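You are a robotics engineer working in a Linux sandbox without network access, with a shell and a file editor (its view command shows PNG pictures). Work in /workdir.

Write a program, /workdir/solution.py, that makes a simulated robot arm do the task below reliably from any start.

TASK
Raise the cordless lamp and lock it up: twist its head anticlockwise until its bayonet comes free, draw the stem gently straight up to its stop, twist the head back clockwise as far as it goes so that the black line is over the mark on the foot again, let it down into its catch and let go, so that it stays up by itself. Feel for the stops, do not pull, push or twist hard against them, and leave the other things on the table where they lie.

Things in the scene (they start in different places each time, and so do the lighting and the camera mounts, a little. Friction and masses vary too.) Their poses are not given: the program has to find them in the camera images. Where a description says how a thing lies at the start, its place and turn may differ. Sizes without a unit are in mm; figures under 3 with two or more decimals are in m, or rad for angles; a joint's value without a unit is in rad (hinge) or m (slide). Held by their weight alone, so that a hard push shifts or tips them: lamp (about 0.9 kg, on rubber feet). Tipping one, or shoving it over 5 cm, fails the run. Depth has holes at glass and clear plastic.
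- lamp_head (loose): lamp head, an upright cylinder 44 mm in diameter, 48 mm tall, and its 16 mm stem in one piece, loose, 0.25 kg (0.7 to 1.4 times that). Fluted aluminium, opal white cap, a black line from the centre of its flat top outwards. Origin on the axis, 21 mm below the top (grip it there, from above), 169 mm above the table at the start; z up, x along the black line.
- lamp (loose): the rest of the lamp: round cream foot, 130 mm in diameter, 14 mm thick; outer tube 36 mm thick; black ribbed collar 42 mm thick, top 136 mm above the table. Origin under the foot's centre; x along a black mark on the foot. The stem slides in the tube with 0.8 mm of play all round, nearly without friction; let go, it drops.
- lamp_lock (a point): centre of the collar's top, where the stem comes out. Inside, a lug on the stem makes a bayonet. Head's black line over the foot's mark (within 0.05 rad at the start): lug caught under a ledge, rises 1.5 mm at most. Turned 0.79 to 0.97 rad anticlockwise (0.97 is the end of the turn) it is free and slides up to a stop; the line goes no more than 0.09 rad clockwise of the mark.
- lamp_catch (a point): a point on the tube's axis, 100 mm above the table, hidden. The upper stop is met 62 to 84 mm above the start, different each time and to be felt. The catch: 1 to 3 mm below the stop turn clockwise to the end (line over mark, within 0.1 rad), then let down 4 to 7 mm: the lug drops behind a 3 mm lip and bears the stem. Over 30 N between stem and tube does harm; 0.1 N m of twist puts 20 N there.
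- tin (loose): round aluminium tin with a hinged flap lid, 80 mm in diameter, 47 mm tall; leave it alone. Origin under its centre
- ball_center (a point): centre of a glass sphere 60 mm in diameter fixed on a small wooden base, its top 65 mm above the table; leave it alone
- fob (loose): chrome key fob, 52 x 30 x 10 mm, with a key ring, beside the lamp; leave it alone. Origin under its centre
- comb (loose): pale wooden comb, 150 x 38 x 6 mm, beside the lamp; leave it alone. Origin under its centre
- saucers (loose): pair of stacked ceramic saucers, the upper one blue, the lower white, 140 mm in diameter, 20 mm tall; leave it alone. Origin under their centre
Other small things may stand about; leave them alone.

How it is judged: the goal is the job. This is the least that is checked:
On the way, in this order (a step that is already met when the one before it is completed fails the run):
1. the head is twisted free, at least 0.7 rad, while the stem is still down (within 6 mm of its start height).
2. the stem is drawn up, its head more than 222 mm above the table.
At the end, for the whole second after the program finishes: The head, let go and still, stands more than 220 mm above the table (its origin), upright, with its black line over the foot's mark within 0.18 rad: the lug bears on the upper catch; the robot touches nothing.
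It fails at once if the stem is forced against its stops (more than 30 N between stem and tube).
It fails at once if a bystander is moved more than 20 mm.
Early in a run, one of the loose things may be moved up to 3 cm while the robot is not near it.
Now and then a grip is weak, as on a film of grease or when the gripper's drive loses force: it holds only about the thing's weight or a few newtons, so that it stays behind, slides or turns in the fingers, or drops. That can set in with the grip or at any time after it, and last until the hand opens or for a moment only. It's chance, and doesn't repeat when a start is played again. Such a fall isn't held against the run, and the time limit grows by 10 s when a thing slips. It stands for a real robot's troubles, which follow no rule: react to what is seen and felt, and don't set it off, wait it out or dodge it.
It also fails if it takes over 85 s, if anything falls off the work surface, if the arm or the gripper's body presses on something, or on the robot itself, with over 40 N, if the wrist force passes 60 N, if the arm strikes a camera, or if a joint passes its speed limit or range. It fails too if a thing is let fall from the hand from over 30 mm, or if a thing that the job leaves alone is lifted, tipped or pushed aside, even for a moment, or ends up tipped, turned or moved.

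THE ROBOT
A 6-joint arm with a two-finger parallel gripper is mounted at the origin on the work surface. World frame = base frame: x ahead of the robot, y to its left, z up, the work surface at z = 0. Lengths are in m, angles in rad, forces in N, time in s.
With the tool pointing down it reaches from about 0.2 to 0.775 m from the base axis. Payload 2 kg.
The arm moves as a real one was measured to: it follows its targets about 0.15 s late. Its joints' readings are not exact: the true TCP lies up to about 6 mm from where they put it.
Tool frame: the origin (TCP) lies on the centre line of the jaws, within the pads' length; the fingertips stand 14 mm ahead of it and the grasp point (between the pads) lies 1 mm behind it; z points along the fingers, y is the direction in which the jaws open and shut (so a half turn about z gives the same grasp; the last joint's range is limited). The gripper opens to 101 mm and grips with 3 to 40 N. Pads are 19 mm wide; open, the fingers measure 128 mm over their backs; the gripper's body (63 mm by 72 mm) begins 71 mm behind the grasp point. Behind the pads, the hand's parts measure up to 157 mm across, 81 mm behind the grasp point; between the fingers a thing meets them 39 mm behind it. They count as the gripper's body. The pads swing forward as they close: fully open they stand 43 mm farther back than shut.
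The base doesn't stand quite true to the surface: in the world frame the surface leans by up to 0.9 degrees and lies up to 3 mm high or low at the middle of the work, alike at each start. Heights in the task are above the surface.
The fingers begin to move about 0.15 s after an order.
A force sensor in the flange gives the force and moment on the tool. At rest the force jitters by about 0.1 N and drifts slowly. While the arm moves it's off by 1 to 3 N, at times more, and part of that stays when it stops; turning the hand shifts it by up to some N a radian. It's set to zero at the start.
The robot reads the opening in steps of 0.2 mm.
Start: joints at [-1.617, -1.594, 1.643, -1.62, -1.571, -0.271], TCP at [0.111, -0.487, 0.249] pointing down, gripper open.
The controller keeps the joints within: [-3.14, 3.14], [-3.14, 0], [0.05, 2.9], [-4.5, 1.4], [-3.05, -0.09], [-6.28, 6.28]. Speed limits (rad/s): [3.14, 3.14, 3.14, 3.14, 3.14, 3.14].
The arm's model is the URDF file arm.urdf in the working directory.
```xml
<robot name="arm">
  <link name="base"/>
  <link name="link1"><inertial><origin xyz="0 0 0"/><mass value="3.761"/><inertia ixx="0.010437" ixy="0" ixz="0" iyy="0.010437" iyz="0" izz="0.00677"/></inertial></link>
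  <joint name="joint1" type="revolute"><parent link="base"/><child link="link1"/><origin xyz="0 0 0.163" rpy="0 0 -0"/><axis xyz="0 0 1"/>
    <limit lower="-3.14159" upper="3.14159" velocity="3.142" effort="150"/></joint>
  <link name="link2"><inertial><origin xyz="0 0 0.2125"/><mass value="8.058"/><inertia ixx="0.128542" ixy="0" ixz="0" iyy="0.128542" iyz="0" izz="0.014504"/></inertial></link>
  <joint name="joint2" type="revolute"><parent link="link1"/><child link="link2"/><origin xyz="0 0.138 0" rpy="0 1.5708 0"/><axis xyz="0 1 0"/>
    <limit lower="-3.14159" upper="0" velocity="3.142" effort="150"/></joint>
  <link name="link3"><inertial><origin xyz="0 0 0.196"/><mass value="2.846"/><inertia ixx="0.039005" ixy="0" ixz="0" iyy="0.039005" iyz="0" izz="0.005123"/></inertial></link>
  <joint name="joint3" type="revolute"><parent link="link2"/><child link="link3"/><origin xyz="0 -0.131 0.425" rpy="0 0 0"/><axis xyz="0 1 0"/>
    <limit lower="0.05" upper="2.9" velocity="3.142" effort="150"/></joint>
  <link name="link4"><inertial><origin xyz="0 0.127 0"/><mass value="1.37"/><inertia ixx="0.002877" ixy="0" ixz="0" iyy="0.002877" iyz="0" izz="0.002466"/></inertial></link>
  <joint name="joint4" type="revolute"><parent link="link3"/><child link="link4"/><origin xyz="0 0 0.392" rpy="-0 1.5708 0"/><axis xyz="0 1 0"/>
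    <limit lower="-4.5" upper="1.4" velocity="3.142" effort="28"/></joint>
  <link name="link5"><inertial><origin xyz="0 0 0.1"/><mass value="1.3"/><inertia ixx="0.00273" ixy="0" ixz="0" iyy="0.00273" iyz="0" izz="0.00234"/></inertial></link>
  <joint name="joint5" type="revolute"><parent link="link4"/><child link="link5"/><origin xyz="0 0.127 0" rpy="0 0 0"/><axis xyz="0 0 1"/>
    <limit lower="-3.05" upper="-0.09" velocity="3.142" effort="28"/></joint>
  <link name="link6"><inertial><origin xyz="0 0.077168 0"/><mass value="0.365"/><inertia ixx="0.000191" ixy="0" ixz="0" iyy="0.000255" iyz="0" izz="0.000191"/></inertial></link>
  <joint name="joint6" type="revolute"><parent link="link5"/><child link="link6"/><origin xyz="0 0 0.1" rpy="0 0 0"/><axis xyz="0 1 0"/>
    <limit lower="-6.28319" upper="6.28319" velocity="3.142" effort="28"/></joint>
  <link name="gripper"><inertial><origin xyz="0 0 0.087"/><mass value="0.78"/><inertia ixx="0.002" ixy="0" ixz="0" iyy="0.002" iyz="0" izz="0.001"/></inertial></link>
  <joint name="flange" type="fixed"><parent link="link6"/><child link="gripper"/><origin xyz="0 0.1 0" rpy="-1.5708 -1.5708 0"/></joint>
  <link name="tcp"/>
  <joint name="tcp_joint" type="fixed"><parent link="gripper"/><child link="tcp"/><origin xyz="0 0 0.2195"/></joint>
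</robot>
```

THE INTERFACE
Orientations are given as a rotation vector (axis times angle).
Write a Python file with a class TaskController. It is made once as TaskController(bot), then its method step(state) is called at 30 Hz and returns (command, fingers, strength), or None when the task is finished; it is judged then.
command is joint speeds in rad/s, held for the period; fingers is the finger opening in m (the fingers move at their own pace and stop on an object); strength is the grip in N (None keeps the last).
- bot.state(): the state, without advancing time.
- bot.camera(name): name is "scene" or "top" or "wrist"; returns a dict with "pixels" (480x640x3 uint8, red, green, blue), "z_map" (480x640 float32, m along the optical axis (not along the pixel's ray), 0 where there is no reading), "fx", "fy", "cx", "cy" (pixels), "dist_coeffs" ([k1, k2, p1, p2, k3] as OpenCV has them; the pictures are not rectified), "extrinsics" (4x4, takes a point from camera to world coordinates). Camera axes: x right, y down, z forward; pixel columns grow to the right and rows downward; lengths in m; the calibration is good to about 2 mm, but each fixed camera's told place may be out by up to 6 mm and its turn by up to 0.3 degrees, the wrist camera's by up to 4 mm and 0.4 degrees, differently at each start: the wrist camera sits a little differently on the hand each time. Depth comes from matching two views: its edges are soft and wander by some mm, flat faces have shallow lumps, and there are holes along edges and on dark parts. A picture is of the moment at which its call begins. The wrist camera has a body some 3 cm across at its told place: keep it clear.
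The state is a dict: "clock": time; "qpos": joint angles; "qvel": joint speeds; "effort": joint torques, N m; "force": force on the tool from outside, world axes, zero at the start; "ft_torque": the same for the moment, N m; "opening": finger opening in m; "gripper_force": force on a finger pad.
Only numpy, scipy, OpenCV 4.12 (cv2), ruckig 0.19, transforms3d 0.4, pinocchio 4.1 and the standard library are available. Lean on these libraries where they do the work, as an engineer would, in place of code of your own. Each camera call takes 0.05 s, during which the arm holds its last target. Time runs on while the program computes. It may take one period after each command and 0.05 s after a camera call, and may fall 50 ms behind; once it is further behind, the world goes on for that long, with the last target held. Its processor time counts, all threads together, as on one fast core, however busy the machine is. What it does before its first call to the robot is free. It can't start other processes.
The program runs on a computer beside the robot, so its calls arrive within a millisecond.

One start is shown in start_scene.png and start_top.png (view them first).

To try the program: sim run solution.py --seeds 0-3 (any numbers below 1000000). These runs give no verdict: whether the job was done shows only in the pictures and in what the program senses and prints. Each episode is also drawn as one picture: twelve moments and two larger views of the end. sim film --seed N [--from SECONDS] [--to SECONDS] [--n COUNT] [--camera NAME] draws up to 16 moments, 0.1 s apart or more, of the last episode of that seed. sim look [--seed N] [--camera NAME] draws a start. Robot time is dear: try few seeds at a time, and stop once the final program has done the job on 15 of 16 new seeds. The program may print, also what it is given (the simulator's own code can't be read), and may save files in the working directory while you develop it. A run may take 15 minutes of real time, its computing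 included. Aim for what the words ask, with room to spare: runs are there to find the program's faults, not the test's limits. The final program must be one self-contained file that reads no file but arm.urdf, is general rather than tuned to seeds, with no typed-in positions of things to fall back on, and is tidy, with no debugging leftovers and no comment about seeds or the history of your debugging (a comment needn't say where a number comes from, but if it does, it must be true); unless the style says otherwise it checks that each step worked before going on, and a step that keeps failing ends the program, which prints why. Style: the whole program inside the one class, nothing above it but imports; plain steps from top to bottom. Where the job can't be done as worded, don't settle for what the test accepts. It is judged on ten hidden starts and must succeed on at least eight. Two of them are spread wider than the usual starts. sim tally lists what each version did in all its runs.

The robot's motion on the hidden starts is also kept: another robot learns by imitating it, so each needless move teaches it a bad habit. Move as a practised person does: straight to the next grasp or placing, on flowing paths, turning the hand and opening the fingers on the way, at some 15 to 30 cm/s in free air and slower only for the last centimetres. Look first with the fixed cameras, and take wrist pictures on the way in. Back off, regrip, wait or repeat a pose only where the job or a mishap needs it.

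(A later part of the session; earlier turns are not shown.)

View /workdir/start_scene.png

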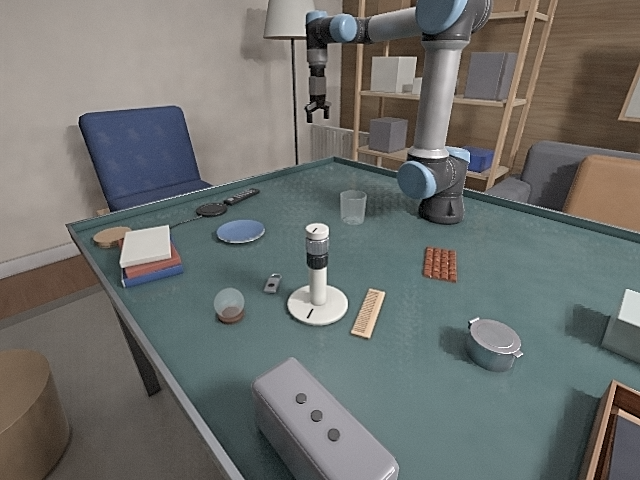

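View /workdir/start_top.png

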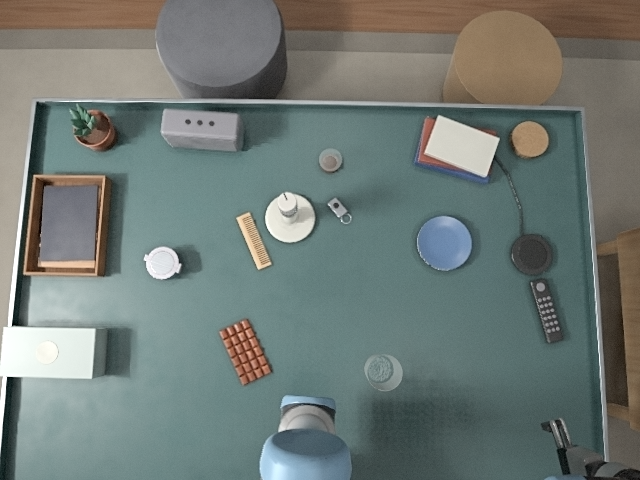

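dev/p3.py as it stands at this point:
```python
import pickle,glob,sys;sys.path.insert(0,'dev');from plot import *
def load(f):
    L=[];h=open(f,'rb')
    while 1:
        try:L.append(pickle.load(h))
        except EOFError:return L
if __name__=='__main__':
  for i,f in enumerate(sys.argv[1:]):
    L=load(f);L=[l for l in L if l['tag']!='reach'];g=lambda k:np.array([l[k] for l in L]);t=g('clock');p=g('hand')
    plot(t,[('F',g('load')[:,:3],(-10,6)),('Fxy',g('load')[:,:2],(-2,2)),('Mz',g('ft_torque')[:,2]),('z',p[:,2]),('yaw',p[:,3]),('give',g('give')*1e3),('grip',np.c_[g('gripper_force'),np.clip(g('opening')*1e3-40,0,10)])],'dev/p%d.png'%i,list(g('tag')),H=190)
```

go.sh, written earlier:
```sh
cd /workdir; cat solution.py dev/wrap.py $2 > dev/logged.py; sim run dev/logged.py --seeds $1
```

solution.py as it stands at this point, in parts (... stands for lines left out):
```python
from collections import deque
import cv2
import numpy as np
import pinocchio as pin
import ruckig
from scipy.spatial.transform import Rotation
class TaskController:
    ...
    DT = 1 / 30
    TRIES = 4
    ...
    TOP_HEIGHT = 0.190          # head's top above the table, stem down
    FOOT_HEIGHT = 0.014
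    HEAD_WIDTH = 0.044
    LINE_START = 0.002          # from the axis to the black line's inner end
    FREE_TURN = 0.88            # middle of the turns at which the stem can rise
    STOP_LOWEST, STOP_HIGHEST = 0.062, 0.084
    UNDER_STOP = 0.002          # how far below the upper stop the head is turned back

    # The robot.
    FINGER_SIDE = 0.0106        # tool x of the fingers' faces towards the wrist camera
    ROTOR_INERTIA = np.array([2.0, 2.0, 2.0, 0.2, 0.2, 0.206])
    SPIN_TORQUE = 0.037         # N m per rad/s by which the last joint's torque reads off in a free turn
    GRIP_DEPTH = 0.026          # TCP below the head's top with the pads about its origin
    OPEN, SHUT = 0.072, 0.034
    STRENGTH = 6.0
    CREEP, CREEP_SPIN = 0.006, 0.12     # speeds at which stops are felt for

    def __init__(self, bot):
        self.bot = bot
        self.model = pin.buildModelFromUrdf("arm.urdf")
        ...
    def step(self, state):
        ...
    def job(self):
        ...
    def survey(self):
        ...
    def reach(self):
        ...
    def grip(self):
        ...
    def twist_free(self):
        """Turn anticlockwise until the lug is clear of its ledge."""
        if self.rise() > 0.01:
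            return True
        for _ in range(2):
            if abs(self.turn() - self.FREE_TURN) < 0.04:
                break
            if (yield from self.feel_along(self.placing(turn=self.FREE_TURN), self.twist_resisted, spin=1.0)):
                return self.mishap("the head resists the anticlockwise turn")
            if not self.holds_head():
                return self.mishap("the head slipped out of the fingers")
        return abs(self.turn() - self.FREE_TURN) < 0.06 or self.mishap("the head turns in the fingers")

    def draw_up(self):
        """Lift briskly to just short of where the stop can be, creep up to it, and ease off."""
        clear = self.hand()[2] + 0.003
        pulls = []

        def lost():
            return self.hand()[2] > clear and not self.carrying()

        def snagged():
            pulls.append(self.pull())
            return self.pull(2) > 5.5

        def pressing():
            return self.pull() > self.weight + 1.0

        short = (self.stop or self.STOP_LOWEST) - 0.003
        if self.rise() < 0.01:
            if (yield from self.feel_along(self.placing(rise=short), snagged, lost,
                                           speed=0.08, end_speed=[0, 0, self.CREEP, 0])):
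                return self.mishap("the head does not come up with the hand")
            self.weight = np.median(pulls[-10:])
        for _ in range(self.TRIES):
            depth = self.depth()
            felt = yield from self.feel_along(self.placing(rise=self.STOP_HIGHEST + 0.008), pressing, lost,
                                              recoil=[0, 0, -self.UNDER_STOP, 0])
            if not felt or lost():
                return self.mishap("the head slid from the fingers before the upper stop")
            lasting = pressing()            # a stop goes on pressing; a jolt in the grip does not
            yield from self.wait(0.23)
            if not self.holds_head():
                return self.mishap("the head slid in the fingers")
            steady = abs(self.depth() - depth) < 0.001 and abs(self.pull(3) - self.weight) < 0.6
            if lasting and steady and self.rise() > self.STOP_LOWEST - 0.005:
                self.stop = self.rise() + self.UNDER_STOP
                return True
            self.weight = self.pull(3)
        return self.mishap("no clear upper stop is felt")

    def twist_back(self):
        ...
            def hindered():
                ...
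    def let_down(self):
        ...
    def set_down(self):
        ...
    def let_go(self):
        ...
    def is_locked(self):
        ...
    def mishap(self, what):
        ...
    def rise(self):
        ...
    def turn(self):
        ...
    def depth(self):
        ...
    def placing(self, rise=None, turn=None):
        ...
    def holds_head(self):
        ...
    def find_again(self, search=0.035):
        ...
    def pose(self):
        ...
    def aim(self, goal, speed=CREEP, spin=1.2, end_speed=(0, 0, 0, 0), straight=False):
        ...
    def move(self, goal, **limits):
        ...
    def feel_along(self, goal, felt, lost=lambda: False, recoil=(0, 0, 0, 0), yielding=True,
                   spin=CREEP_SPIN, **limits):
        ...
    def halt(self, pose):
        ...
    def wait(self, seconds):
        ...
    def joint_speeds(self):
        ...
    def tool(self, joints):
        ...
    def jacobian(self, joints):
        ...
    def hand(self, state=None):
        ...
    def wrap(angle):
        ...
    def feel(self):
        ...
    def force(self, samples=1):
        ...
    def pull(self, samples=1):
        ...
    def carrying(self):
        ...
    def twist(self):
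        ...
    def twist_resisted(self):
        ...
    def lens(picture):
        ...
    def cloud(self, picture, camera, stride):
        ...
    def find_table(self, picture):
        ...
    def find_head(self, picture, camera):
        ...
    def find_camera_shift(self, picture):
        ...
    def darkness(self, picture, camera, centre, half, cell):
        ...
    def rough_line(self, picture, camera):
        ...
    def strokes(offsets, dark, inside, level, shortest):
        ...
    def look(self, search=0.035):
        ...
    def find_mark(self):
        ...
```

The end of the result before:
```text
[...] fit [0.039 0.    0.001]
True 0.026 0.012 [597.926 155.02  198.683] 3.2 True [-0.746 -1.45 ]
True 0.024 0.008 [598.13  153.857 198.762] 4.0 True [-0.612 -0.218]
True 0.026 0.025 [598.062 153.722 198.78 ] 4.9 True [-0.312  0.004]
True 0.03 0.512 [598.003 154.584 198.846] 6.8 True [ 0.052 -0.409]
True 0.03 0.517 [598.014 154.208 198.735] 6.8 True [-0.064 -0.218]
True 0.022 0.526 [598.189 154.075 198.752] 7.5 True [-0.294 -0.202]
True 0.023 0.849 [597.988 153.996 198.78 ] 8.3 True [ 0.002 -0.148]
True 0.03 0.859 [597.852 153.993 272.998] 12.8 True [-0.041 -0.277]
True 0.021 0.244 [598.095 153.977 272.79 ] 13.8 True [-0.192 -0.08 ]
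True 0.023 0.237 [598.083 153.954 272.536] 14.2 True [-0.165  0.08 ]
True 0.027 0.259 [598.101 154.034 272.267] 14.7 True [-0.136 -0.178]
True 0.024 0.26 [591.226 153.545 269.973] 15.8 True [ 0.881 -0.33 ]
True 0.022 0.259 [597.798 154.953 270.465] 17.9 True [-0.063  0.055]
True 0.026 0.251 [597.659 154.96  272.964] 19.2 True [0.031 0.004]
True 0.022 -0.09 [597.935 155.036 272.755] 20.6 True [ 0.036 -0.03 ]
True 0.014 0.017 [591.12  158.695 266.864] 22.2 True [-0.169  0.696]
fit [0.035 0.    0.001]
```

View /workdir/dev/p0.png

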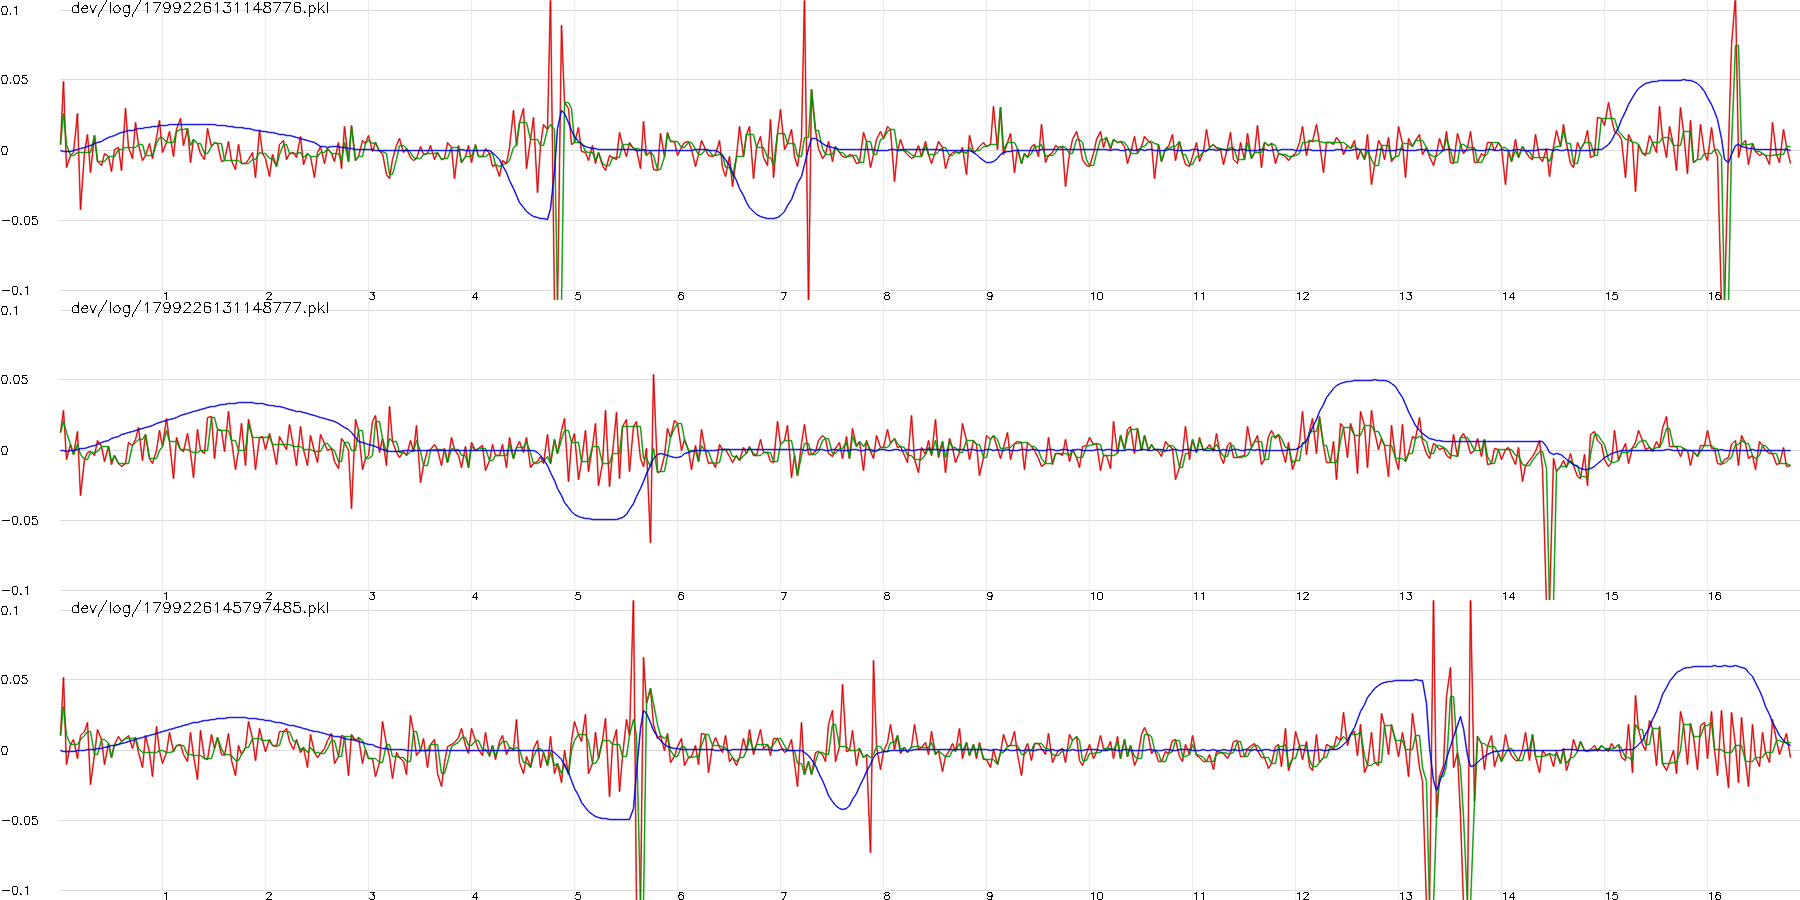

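```bash
cd /workdir; python3 - <<'E'
s=open('solution.py').read()
def rep(a,b):
    global s
    assert a in s,a
    s=s.replace(a,b)
a=s.index("        if self.rise() > 0.01:\n            return True\n        for");b=s.index("    def draw_up")
s=s[:a]+'''        def free():
            return self.rise() > 0.01 or abs(self.placing(turn=self.FREE_TURN)[3] - self.pose()[3]) < 0.035

        for _ in range(2):
            if free():
                break
            if (yield from self.feel_along(self.placing(turn=self.FREE_TURN), self.twist_resisted, spin=1.0)):
                return self.mishap("the head resists the anticlockwise turn")
            if not self.holds_head():
                return self.mishap("the head slipped out of the fingers")
        return free() or self.mishap("the head turns in the fingers")

'''+s[b:]
rep("0.072, 0.034","0.078, 0.034")
open('solution.py','w').write(s)
E
rm dev/log/*; sh dev/go.sh 101-102;  sh dev/go.sh 105;  python3 dev/p3.py $(ls dev/log/*); sed -n 1,260p solution.py
```

```text
seed 101: ran (17.72 s)
  peaks (forces smoothed over 0.04 s; joint_speed as a share of its limit): {'wrist_N': 6.36, 'joint_speed': 0.32}
  printed:
    /workdir/dev/log/1799226246049158.pkl
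    3.4:r0.1 t-0.003 h-7.7 | 4.3:r0.3 t0.001 h26.0 | 5.7:r0.3 t0.853 h26.0 | 11.5:r82.3 t0.878 h26.0 | 13.8:r82.1 t-0.136 h26.0 | 15.5:r76.2 t0.005 h25.1 stop 0.08434375024417612 w 2.0455036142040877 axis [ 0.633 -0.115] mark 0.12 lean [-8.9  4.8]
    Locked 76 mm up, the line +0.01 rad from the mark.
seed 102: ran (18.35 s)
  peaks (forces smoothed over 0.04 s; joint_speed as a share of its limit): {'wrist_N': 6.74, 'joint_speed': 0.32}
  printed:
    /workdir/dev/log/1799226246047206.pkl
    3.8:r0.2 t0.005 h-5.6 | 4.8:r0.4 t0.003 h26.0 | 6.1:r0.4 t0.862 h26.1 | 12.0:r83.1 t0.881 h26.1 | 14.5:r82.8 t-0.148 h26.0 | 16.1:r76.9 t0.003 h25.2 stop 0.08507154647074233 w 2.129119014753827 axis [0.521 0.124] mark -0.23 lean [-7.   7.6]
    Locked 77 mm up, the line +0.00 rad from the mark.
seed 101 drawn, picture: /workdir/pics/film_36_101.png
seed 102 drawn, picture: /workdir/pics/film_36_102.png
2 run
seed 105: ran (16.98 s)
  peaks (forces smoothed over 0.04 s; joint_speed as a share of its limit): {'wrist_N': 6.97, 'joint_speed': 0.32}
  printed:
    /workdir/dev/log/1799226259282137.pkl
    4.0:r0.1 t-0.005 h-5.8 | 4.9:r0.1 t0.009 h25.9 | 6.2:r0.1 t0.842 h25.9 | 10.7:r74.3 t0.859 h25.9 | 13.1:r74.1 t-0.120 h25.9 | 14.8:r68.3 t-0.007 h25.2 stop 0.07632945039307559 w 2.2611796728745515 axis [0.598 0.154] mark 0.02 lean [-6.9  5.1]
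    Locked 68 mm up, the line -0.01 rad from the mark.
seed 105 drawn, picture: /workdir/pics/film_37_105.png
1 run
from collections import deque

import cv2
import numpy as np
import pinocchio as pin
import ruckig
from scipy.spatial.transform import Rotation


class TaskController:
    """Raises the cordless lamp and locks it in its upper catch.

    The job is the generator `job`; each of its yields is one control period.
    Poses are (x, y, z, yaw) in the table frame, whose z is the surface's normal and
    so the lamp's axis; the hand always points straight down it. The head's "rise"
    is its height above its start, its "turn" the angle from the mark to its line.
    """

    DT = 1 / 30
    TRIES = 4

    # The lamp.
    TOP_HEIGHT = 0.190          # head's top above the table, stem down
    FOOT_HEIGHT = 0.014
    HEAD_WIDTH = 0.044
    LINE_START = 0.002          # from the axis to the black line's inner end
    FREE_TURN = 0.88            # middle of the turns at which the stem can rise
    STOP_LOWEST, STOP_HIGHEST = 0.062, 0.084
    UNDER_STOP = 0.002          # how far below the upper stop the head is turned back

    # The robot.
    FINGER_SIDE = 0.0106        # tool x of the fingers' faces towards the wrist camera
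    ROTOR_INERTIA = np.array([2.0, 2.0, 2.0, 0.2, 0.2, 0.206])
    SPIN_TORQUE = 0.037         # N m per rad/s by which the last joint's torque reads off in a free turn
    GRIP_DEPTH = 0.026          # TCP below the head's top with the pads about its origin
    OPEN, SHUT = 0.078, 0.034
    STRENGTH = 6.0
    CREEP, CREEP_SPIN = 0.006, 0.12     # speeds at which stops are felt for

    def __init__(self, bot):
        self.bot = bot
        self.model = pin.buildModelFromUrdf("arm.urdf")
        self.model.armature = self.ROTOR_INERTIA
        self.data = self.model.createData()
        self.tcp = self.model.getFrameId("tcp")
        self.planner = ruckig.Ruckig(4, self.DT)
        self.plan = ruckig.InputParameter(4)
        self.planned = ruckig.OutputParameter(4)
        self.arrived = True
        self.give = np.zeros(3)             # how far the hand has yielded to the tube
        self.fingers = self.OPEN
        self.history = deque(maxlen=3)
        self.forces = deque([np.zeros(3)], maxlen=6)
        self.twists = deque([0.0], maxlen=3)
        self.tare = np.zeros(3)
        self.weight = 2.5                   # the head's: nominal until it has been lifted
        self.stop = None                    # rise at the upper stop, once it has been felt
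        self.script = self.job()

    def step(self, state):
        self.state = state
        self.feel()
        try:
            next(self.script)
        except StopIteration:
            return None
        except RuntimeError as reason:
            print(f"Giving up: {reason}.")
            return None
        return self.joint_speeds(), self.fingers, self.STRENGTH

    # ------------------------------------------------------------------ the job

    def job(self):
        self.survey()
        yield from self.reach()
        for _ in range(self.TRIES):
            seated = ((yield from self.grip())
                      and (yield from self.twist_free())
                      and (yield from self.draw_up())
                      and (yield from self.twist_back())
                      and (yield from self.let_down()))
            if not seated:
                yield from self.set_down()
            yield from self.let_go()
            if self.is_locked():
                yield from self.move(self.pose() + [0, 0, 0.05, 0], speed=0.15)
                print(f"Locked {1000 * self.rise():.0f} mm up, the line {self.turn():+.2f} rad from the mark.")
                return
        raise RuntimeError(f"the lamp is not locked up after {self.TRIES} grips")

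    def survey(self):
        """Find the table, the lamp, and the wrist camera's true place on the hand."""
        top, wrist = self.bot.camera("top"), self.bot.camera("wrist")
        plane = self.find_table(top)
        slope = (plane[:2] + self.find_table(wrist)[:2]) / 2
        self.table = np.eye(4)              # table frame to world
        self.table[:3, :3] = Rotation.from_rotvec([slope[1], -slope[0], 0]).as_matrix()
        self.table[2, 3] = plane[2]
        camera = np.linalg.inv(self.table) @ top["extrinsics"]
        self.head = self.find_head(top, camera)
        self.line = self.rough_line(top, camera)
        self.camera_shift = self.find_camera_shift(wrist)
        self.joints = np.array(self.state["qpos"])
        self.plan.current_position = self.hand()

    def reach(self):
        """Fly over the lamp, turning the wrist camera to the side of the foot's mark."""
        start = self.pose()
        turn = self.wrap(self.line - self.FREE_TURN / 2 - start[3])
        height = max(start[2], self.head[2] + 0.05)
        yaw = start[3] + turn - np.clip(turn, -0.3, 0.3)
        way = self.head[:2] - start[:2]
        self.aim([*self.head[:2], height, yaw], speed=0.29 * np.abs(way).max() / np.linalg.norm(way), straight=True)
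        while np.linalg.norm(self.hand()[:2] - self.head[:2]) > 0.04:
            yield
        yield from self.find_again(search=0.08)
        self.floor, self.mark = self.head[2], self.line
        self.aim([*self.head[:2], height, yaw], speed=0.2)
        while np.linalg.norm(self.pose()[:2] - self.head[:2]) > 0.02:
            yield

    def grip(self):
        """Come down around the head, centring on the way, and close the fingers on it."""
        yaw = self.plan.target_position[3]
        if self.rise() < 0.01:
            self.give[:] = 0
            self.aim([*self.head - [0, 0, self.GRIP_DEPTH], yaw], speed=0.12)
            while self.pose()[2] > self.head[2] - 0.008:
                yield
            yield from self.find_again()
            self.axis = self.head[:2]
        else:
            # A raised head leans in the tube: the jaws, closing along the lean, set it upright.
            lean = self.head[:2] - self.axis
            yaw += self.wrap(2 * (np.arctan2(lean[1], lean[0]) - np.pi / 2 - yaw)) / 2
        yield from self.move([*self.axis, self.head[2] - self.GRIP_DEPTH, yaw], speed=0.12)
        self.fingers = self.SHUT
        yield from self.wait(0.27)
        self.tare = np.mean(list(self.forces)[-3:], axis=0)
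        for _ in self.wait(0.7):
            if self.state["gripper_force"] > self.STRENGTH / 2:
                break
            yield
        yield from self.wait(0.07)
        if not self.holds_head():
            return self.mishap("the fingers did not close on the head")
        self.find_mark()
        return True

    def twist_free(self):
        """Turn anticlockwise until the lug is clear of its ledge."""
        def free():
            return self.rise() > 0.01 or abs(self.placing(turn=self.FREE_TURN)[3] - self.pose()[3]) < 0.035

        for _ in range(2):
            if free():
                break
            if (yield from self.feel_along(self.placing(turn=self.FREE_TURN), self.twist_resisted, spin=1.0)):
                return self.mishap("the head resists the anticlockwise turn")
            if not self.holds_head():
                return self.mishap("the head slipped out of the fingers")
        return free() or self.mishap("the head turns in the fingers")

    def draw_up(self):
        """Lift briskly to just short of where the stop can be, creep up to it, and ease off."""
        clear = self.hand()[2] + 0.003
        pulls = []

        def lost():
            return self.hand()[2] > clear and not self.carrying()

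        def snagged():
            pulls.append(self.pull())
            return self.pull(2) > 5.5

        def pressing():
            return self.pull() > self.weight + 1.0

        short = (self.stop or self.STOP_LOWEST) - 0.003
        if self.rise() < 0.01:
            if (yield from self.feel_along(self.placing(rise=short), snagged, lost,
                                           speed=0.08, end_speed=[0, 0, self.CREEP, 0])):
                return self.mishap("the head does not come up with the hand")
            self.weight = np.median(pulls[-10:])
        for _ in range(self.TRIES):
            depth = self.depth()
            felt = yield from self.feel_along(self.placing(rise=self.STOP_HIGHEST + 0.008), pressing, lost,
                                              recoil=[0, 0, -self.UNDER_STOP, 0])
            if not felt or lost():
                return self.mishap("the head slid from the fingers before the upper stop")
            lasting = pressing()            # a stop goes on pressing; a jolt in the grip does not
            yield from self.wait(0.23)
            if not self.holds_head():
                return self.mishap("the head slid in the fingers")
            steady = abs(self.depth() - depth) < 0.001 and abs(self.pull(3) - self.weight) < 0.6
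            if lasting and steady and self.rise() > self.STOP_LOWEST - 0.005:
                self.stop = self.rise() + self.UNDER_STOP
                return True
            self.weight = self.pull(3)
        return self.mishap("no clear upper stop is felt")

    def twist_back(self):
        """Turn clockwise until the line is over the mark, then creep on to the end of the turn."""
        for _ in range(2):
            over_mark = self.placing(turn=0)

            def hindered():
                over_slot = self.wrap(self.hand()[3] - over_mark[3]) > 0.6
                return self.twist_resisted() or (over_slot and abs(self.pull(2) - self.weight) > 0.8)

            if (yield from self.feel_along(over_mark - [0, 0, 0, 0.02], hindered,
                                           spin=1.0, end_speed=[0, 0, 0, -self.CREEP_SPIN])):
                yield from self.wait(0.4)
            else:
                # At the end the lug first pushes the stem aside in its play, then resists the twist.
                across = np.array([-np.sin(self.mark), np.cos(self.mark), 0])
                push = self.force(3) @ across
                yield from self.feel_along(
                    over_mark - [0, 0, 0, 0.22],
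                    lambda: self.force(2) @ across > push + 0.5 or self.twist() > 0.022, yielding=False)
            if not self.holds_head():
                return self.mishap("the head slid in the fingers")
            if self.turn() < 0:
                return True
            if self.turn() > 0.6 and self.rise() < self.stop - self.UNDER_STOP - 0.001:
                return self.mishap("the head sank below the catch")
        return self.mishap("the head does not turn back to the mark")

    def let_down(self):
        """Relax the twist and lower the head until the catch takes its weight."""
        goal = self.placing(rise=self.stop - 0.012, turn=max(self.turn(), -0.05))
        if not (yield from self.feel_along(goal, lambda: self.pull() < 0.5, spin=0.3)):
            return self.mishap("the catch does not bear the stem")
        return True

    def set_down(self):
        """After a mishap, lower the head until the lamp bears it, so that it can be let go."""
        yield from self.wait(0.4)
        if not self.carrying():
            return
        yield from self.find_again()
        in_slot = self.turn() > 0.8 or self.rise() < (self.stop or self.STOP_LOWEST) - 0.012
        if in_slot and self.rise() > 0.006:
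            yield from self.feel_along(self.placing(rise=0.004), lambda: not self.carrying(),
                                       speed=0.06, end_speed=[0, 0, -self.CREEP, 0])
        if self.carrying():
            yield from self.feel_along(self.placing(rise=-0.003), lambda: self.pull() < 0.5)
        yield from self.wait(0.1)

    def let_go(self):
        """Open the fingers and see where the head has come to rest."""
        self.fingers = self.OPEN
        for _ in self.wait(1.5):
            if self.state["opening"] > self.OPEN - 0.002:
                break
            yield
        else:
            raise RuntimeError("the fingers do not open")
        yield from self.wait(0.1)
```

```bash
cd /workdir; sim run solution.py --seeds 200-207 | grep -v drawn
```

```text
seed 200: ran (14.95 s)
  peaks (forces smoothed over 0.04 s; joint_speed as a share of its limit): {'wrist_N': 5.74, 'joint_speed': 0.32}
  printed:
    Locked 56 mm up, the line +0.01 rad from the mark.
seed 201: ran (17.55 s)
  peaks (forces smoothed over 0.04 s; joint_speed as a share of its limit): {'wrist_N': 7.22, 'joint_speed': 0.32}
  printed:
    Locked 74 mm up, the line +0.01 rad from the mark.
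seed 202: ran (14.58 s)
  peaks (forces smoothed over 0.04 s; joint_speed as a share of its limit): {'wrist_N': 8.14, 'joint_speed': 0.32}
  printed:
    Locked 60 mm up, the line -0.00 rad from the mark.
seed 203: ran (17.05 s)
  peaks (forces smoothed over 0.04 s; joint_speed as a share of its limit): {'wrist_N': 6.64, 'joint_speed': 0.32}
  printed:
    Locked 70 mm up, the line +0.01 rad from the mark.
seed 204: ran (18.18 s)
  peaks (forces smoothed over 0.04 s; joint_speed as a share of its limit): {'wrist_N': 6.64, 'joint_speed': 0.32}
  printed:
    Locked 76 mm up, the line +0.02 rad from the mark.
seed 205: ran (15.82 s)
  peaks (forces smoothed over 0.04 s; joint_speed as a share of its limit): {'wrist_N': 7.21, 'joint_speed': 0.32}
  printed:
    Locked 63 mm up, the line -0.01 rad from the mark.
seed 206: ran (16.65 s)
  peaks (forces smoothed over 0.04 s; joint_speed as a share of its limit): {'wrist_N': 6.82, 'joint_speed': 0.32}
  printed:
    Locked 68 mm up, the line +0.02 rad from the mark.
seed 207: ran (17.25 s)
  peaks (forces smoothed over 0.04 s; joint_speed as a share of its limit): {'wrist_N': 7.61, 'joint_speed': 0.32}
  printed:
    Locked 69 mm up, the line +0.02 rad from the mark.
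8 run
```

```bash
cd /workdir; sim run solution.py --seeds 208-215 | grep -v drawn; python3 - <<'E'
import cv2,glob,numpy as np
ims=[]
for s in range(200,216):
    f=sorted(glob.glob(f'pics/film_*_{s}.png'))[-1];im=cv2.imread(f)
    w=cv2.resize(im[675:,:600],(300,225));t=np.vstack([im[:225,:300]]);e=im[450:675,900:]
    ims.append(np.hstack([t,e,w]))
cv2.imwrite('dev/a.png',np.vstack([np.hstack(ims[i:i+2]) for i in range(0,16,2)]))
E
sim tally
```

View /workdir/dev/a.png

```text
seed 208: ran (15.58 s)
  peaks (forces smoothed over 0.04 s; joint_speed as a share of its limit): {'wrist_N': 6.08, 'joint_speed': 0.32}
  printed:
    Locked 61 mm up, the line +0.00 rad from the mark.
seed 209: ran (14.75 s)
  peaks (forces smoothed over 0.04 s; joint_speed as a share of its limit): {'wrist_N': 6.14, 'joint_speed': 0.32}
  printed:
    Locked 58 mm up, the line +0.01 rad from the mark.
seed 210: ran (17.88 s)
  peaks (forces smoothed over 0.04 s; joint_speed as a share of its limit): {'wrist_N': 7.91, 'joint_speed': 0.32}
  printed:
    Locked 73 mm up, the line +0.01 rad from the mark.
seed 211: ran (15.47 s)
  peaks (forces smoothed over 0.04 s; joint_speed as a share of its limit): {'wrist_N': 8.1, 'joint_speed': 0.32}
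  printed:
    Locked 57 mm up, the line -0.00 rad from the mark.
seed 212: ran (14.75 s)
  peaks (forces smoothed over 0.04 s; joint_speed as a share of its limit): {'wrist_N': 7.61, 'joint_speed': 0.32}
  printed:
    Locked 60 mm up, the line -0.00 rad from the mark.
seed 213: ran (15.68 s)
  peaks (forces smoothed over 0.04 s; joint_speed as a share of its limit): {'wrist_N': 6.12, 'joint_speed': 0.32}
  printed:
    Locked 61 mm up, the line +0.01 rad from the mark.
seed 214: ran (15.38 s)
  peaks (forces smoothed over 0.04 s; joint_speed as a share of its limit): {'wrist_N': 8.3, 'joint_speed': 0.32}
  printed:
    Locked 65 mm up, the line +0.01 rad from the mark.
seed 215: ran (19.13 s)
  peaks (forces smoothed over 0.04 s; joint_speed as a share of its limit): {'wrist_N': 7.84, 'joint_speed': 0.32}
  printed:
    Locked 74 mm up, the line +0.01 rad from the mark.
8 run
version 1, dev/cap.py: 6 runs, on seeds 0-5; peak wrist force 0 N, highest fall 0 mm, largest shift of a thing to be left alone 0 mm
version 2, dev/e1.py: 2 runs, on seeds 0-1; peak wrist force 1 N, highest fall 0 mm, largest shift of a thing to be left alone 0 mm
version 3, dev/logged.py: 2 runs, on seeds 0-1; peak wrist force 9 N, highest fall 1 mm, largest shift of a thing to be left alone 0 mm
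version 4, dev/logged.py: 2 runs, on seeds 0-1; peak wrist force 8 N, highest fall 54 mm, largest shift of a thing to be left alone 0 mm
version 5, dev/logged.py: 4 runs, on seeds 0-3; peak wrist force 0 N, highest fall 0 mm, largest shift of a thing to be left alone 0 mm
version 6, dev/logged.py: 4 runs, on seeds 0-3; peak wrist force 8 N, highest fall 0 mm, largest shift of a thing to be left alone 0 mm
version 7, dev/logged.py: 3 runs, on seeds 0-2; peak wrist force 8 N, highest fall 28 mm, largest shift of a thing to be left alone 0 mm
version 8, solution.py: 8 runs, on seeds 100-107; peak wrist force 8 N, highest fall 0 mm, largest shift of a thing to be left alone 0 mm
version 9, dev/logged.py: 3 runs, on seeds 101-102,105; peak wrist force 7 N, highest fall 0 mm, largest shift of a thing to be left alone 0 mm
version 10, dev/logged.py: 3 runs, on seeds 101-102,105; peak wrist force 7 N, highest fall 0 mm, largest shift of a thing to be left alone 0 mm
version 11, solution.py as it stands: 16 runs, on seeds 200-215; peak wrist force 8 N, highest fall 0 mm, largest shift of a thing to be left alone 0 mm
```

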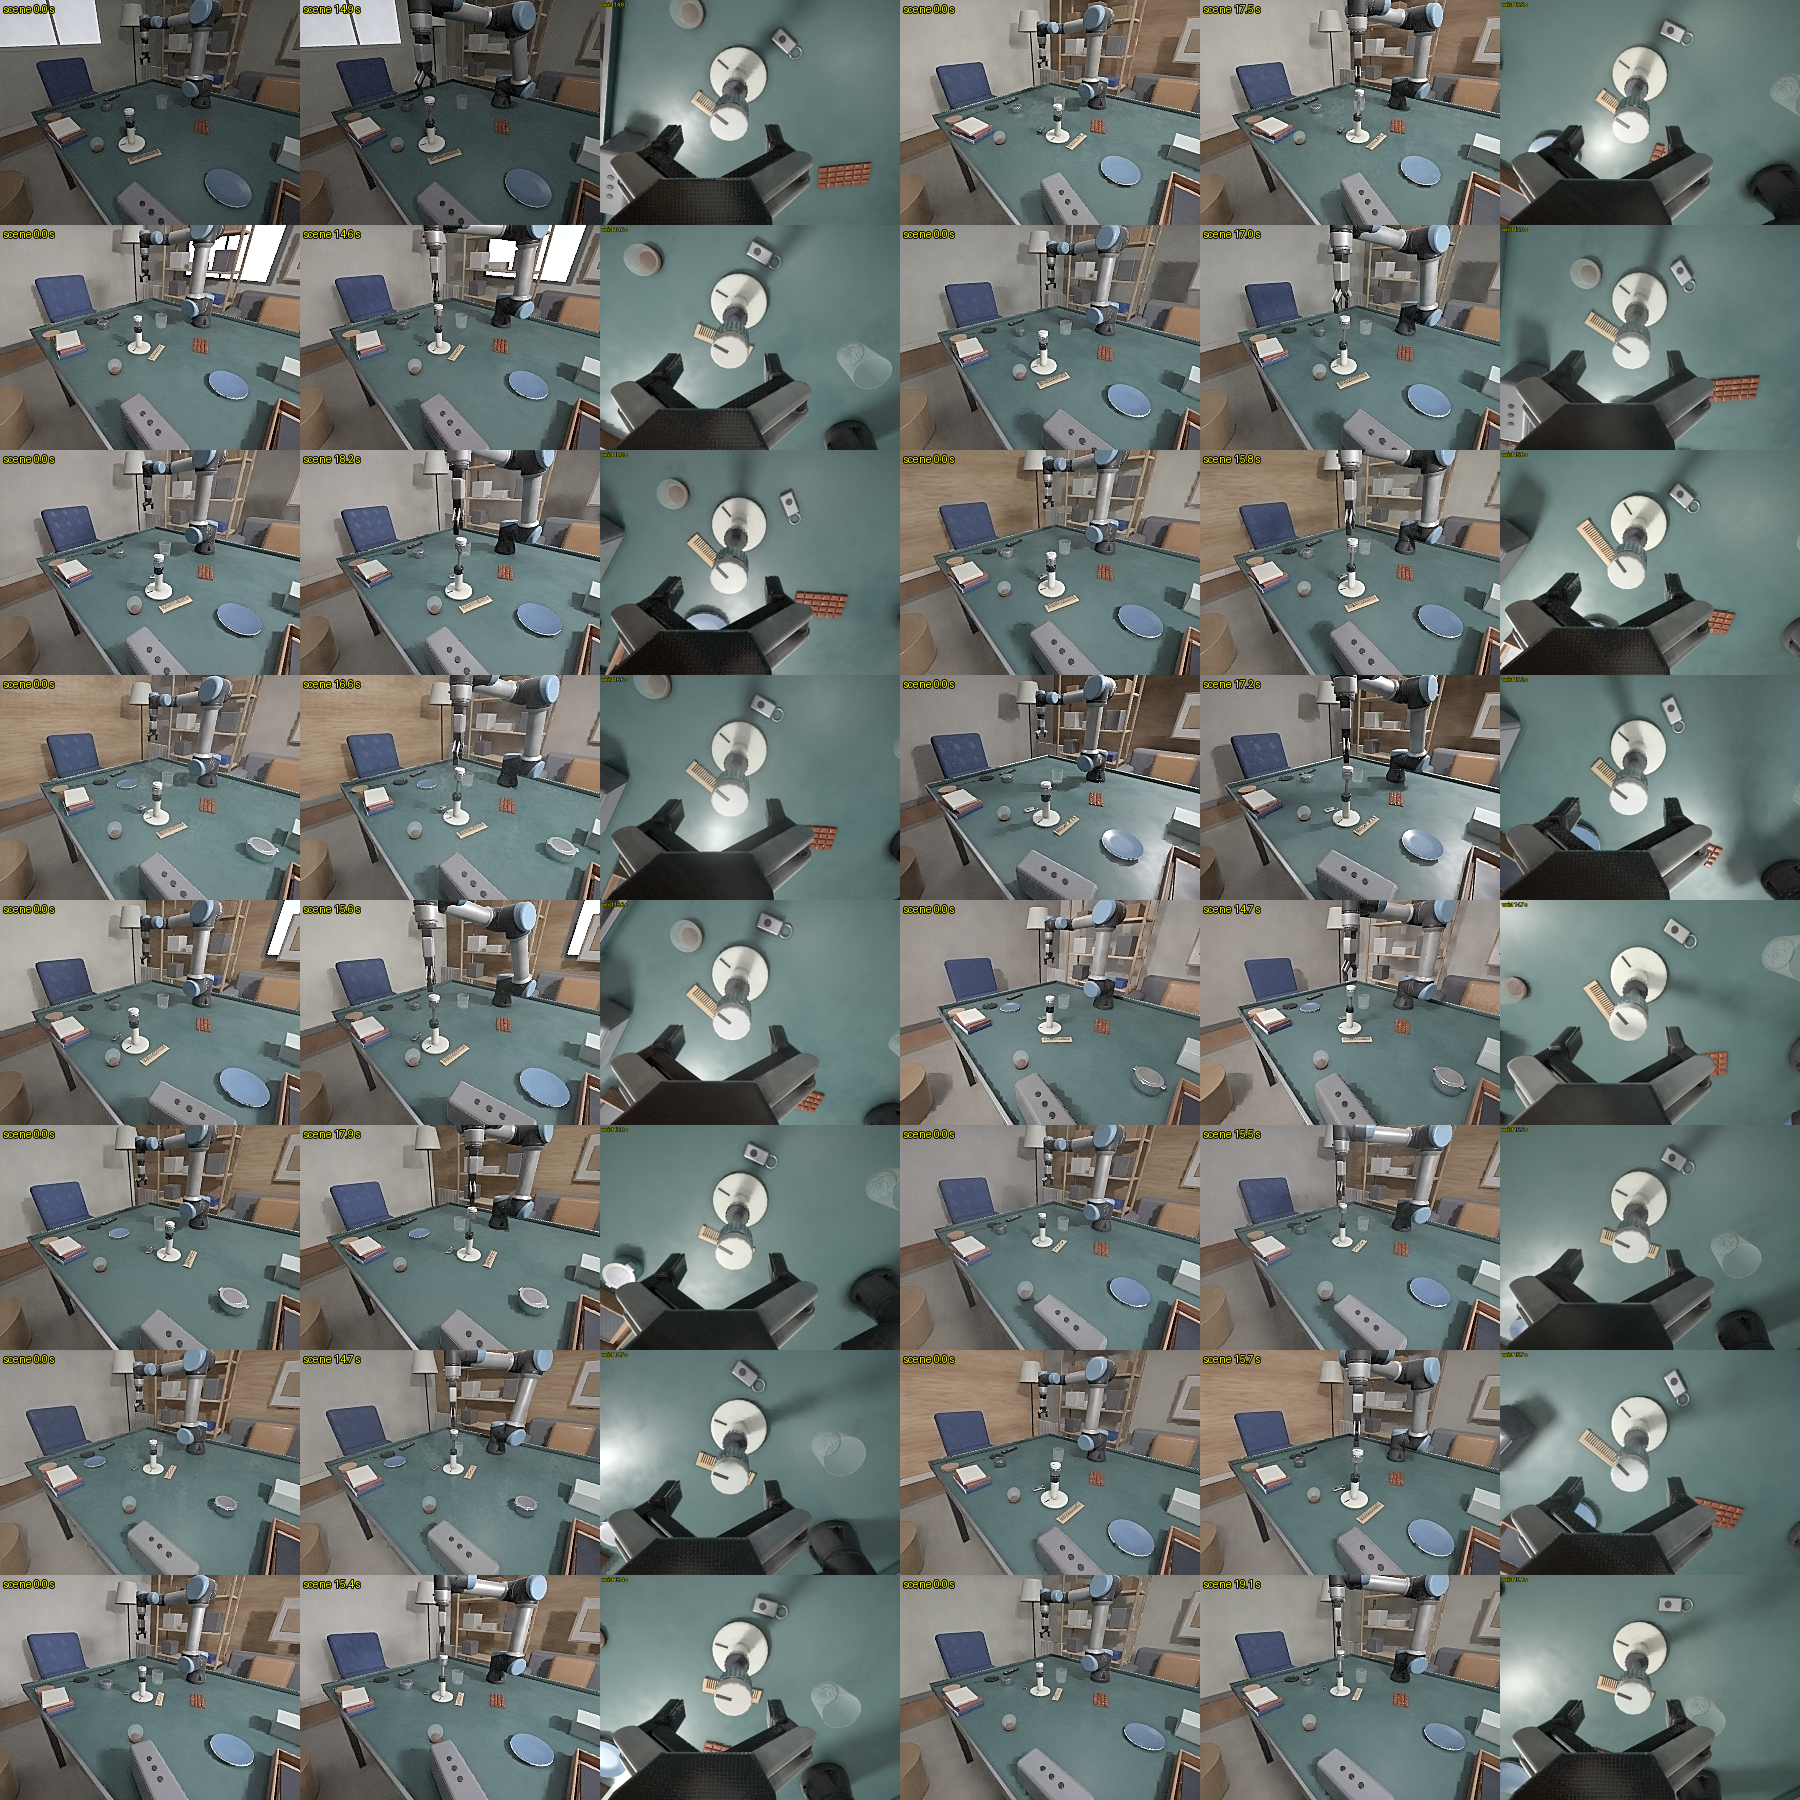

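```bash
cd /workdir; grep -n -i -E "print|seed|debug|pickle|open\(" solution.py; grep -n -E "^[^ ]" solution.py; wc -l solution.py; rm -rf dev/log dev/*.pkl __pycache__; sim tally | tail -1
```

```text
68:            print(f"Giving up: {reason}.")
88:                print(f"Locked {1000 * self.rise():.0f} mm up, the line {self.turn():+.2f} rad from the mark.")
269:        print(f"At {self.state['clock']:.1f} s {what}.")
1:from collections import deque
3:import cv2
4:import numpy as np
5:import pinocchio as pin
6:import ruckig
7:from scipy.spatial.transform import Rotation
10:class TaskController:
575 solution.py
version 11, solution.py as it stands: 16 runs, on seeds 200-215; peak wrist force 8 N, highest fall 0 mm, largest shift of a thing to be left alone 0 mm
```

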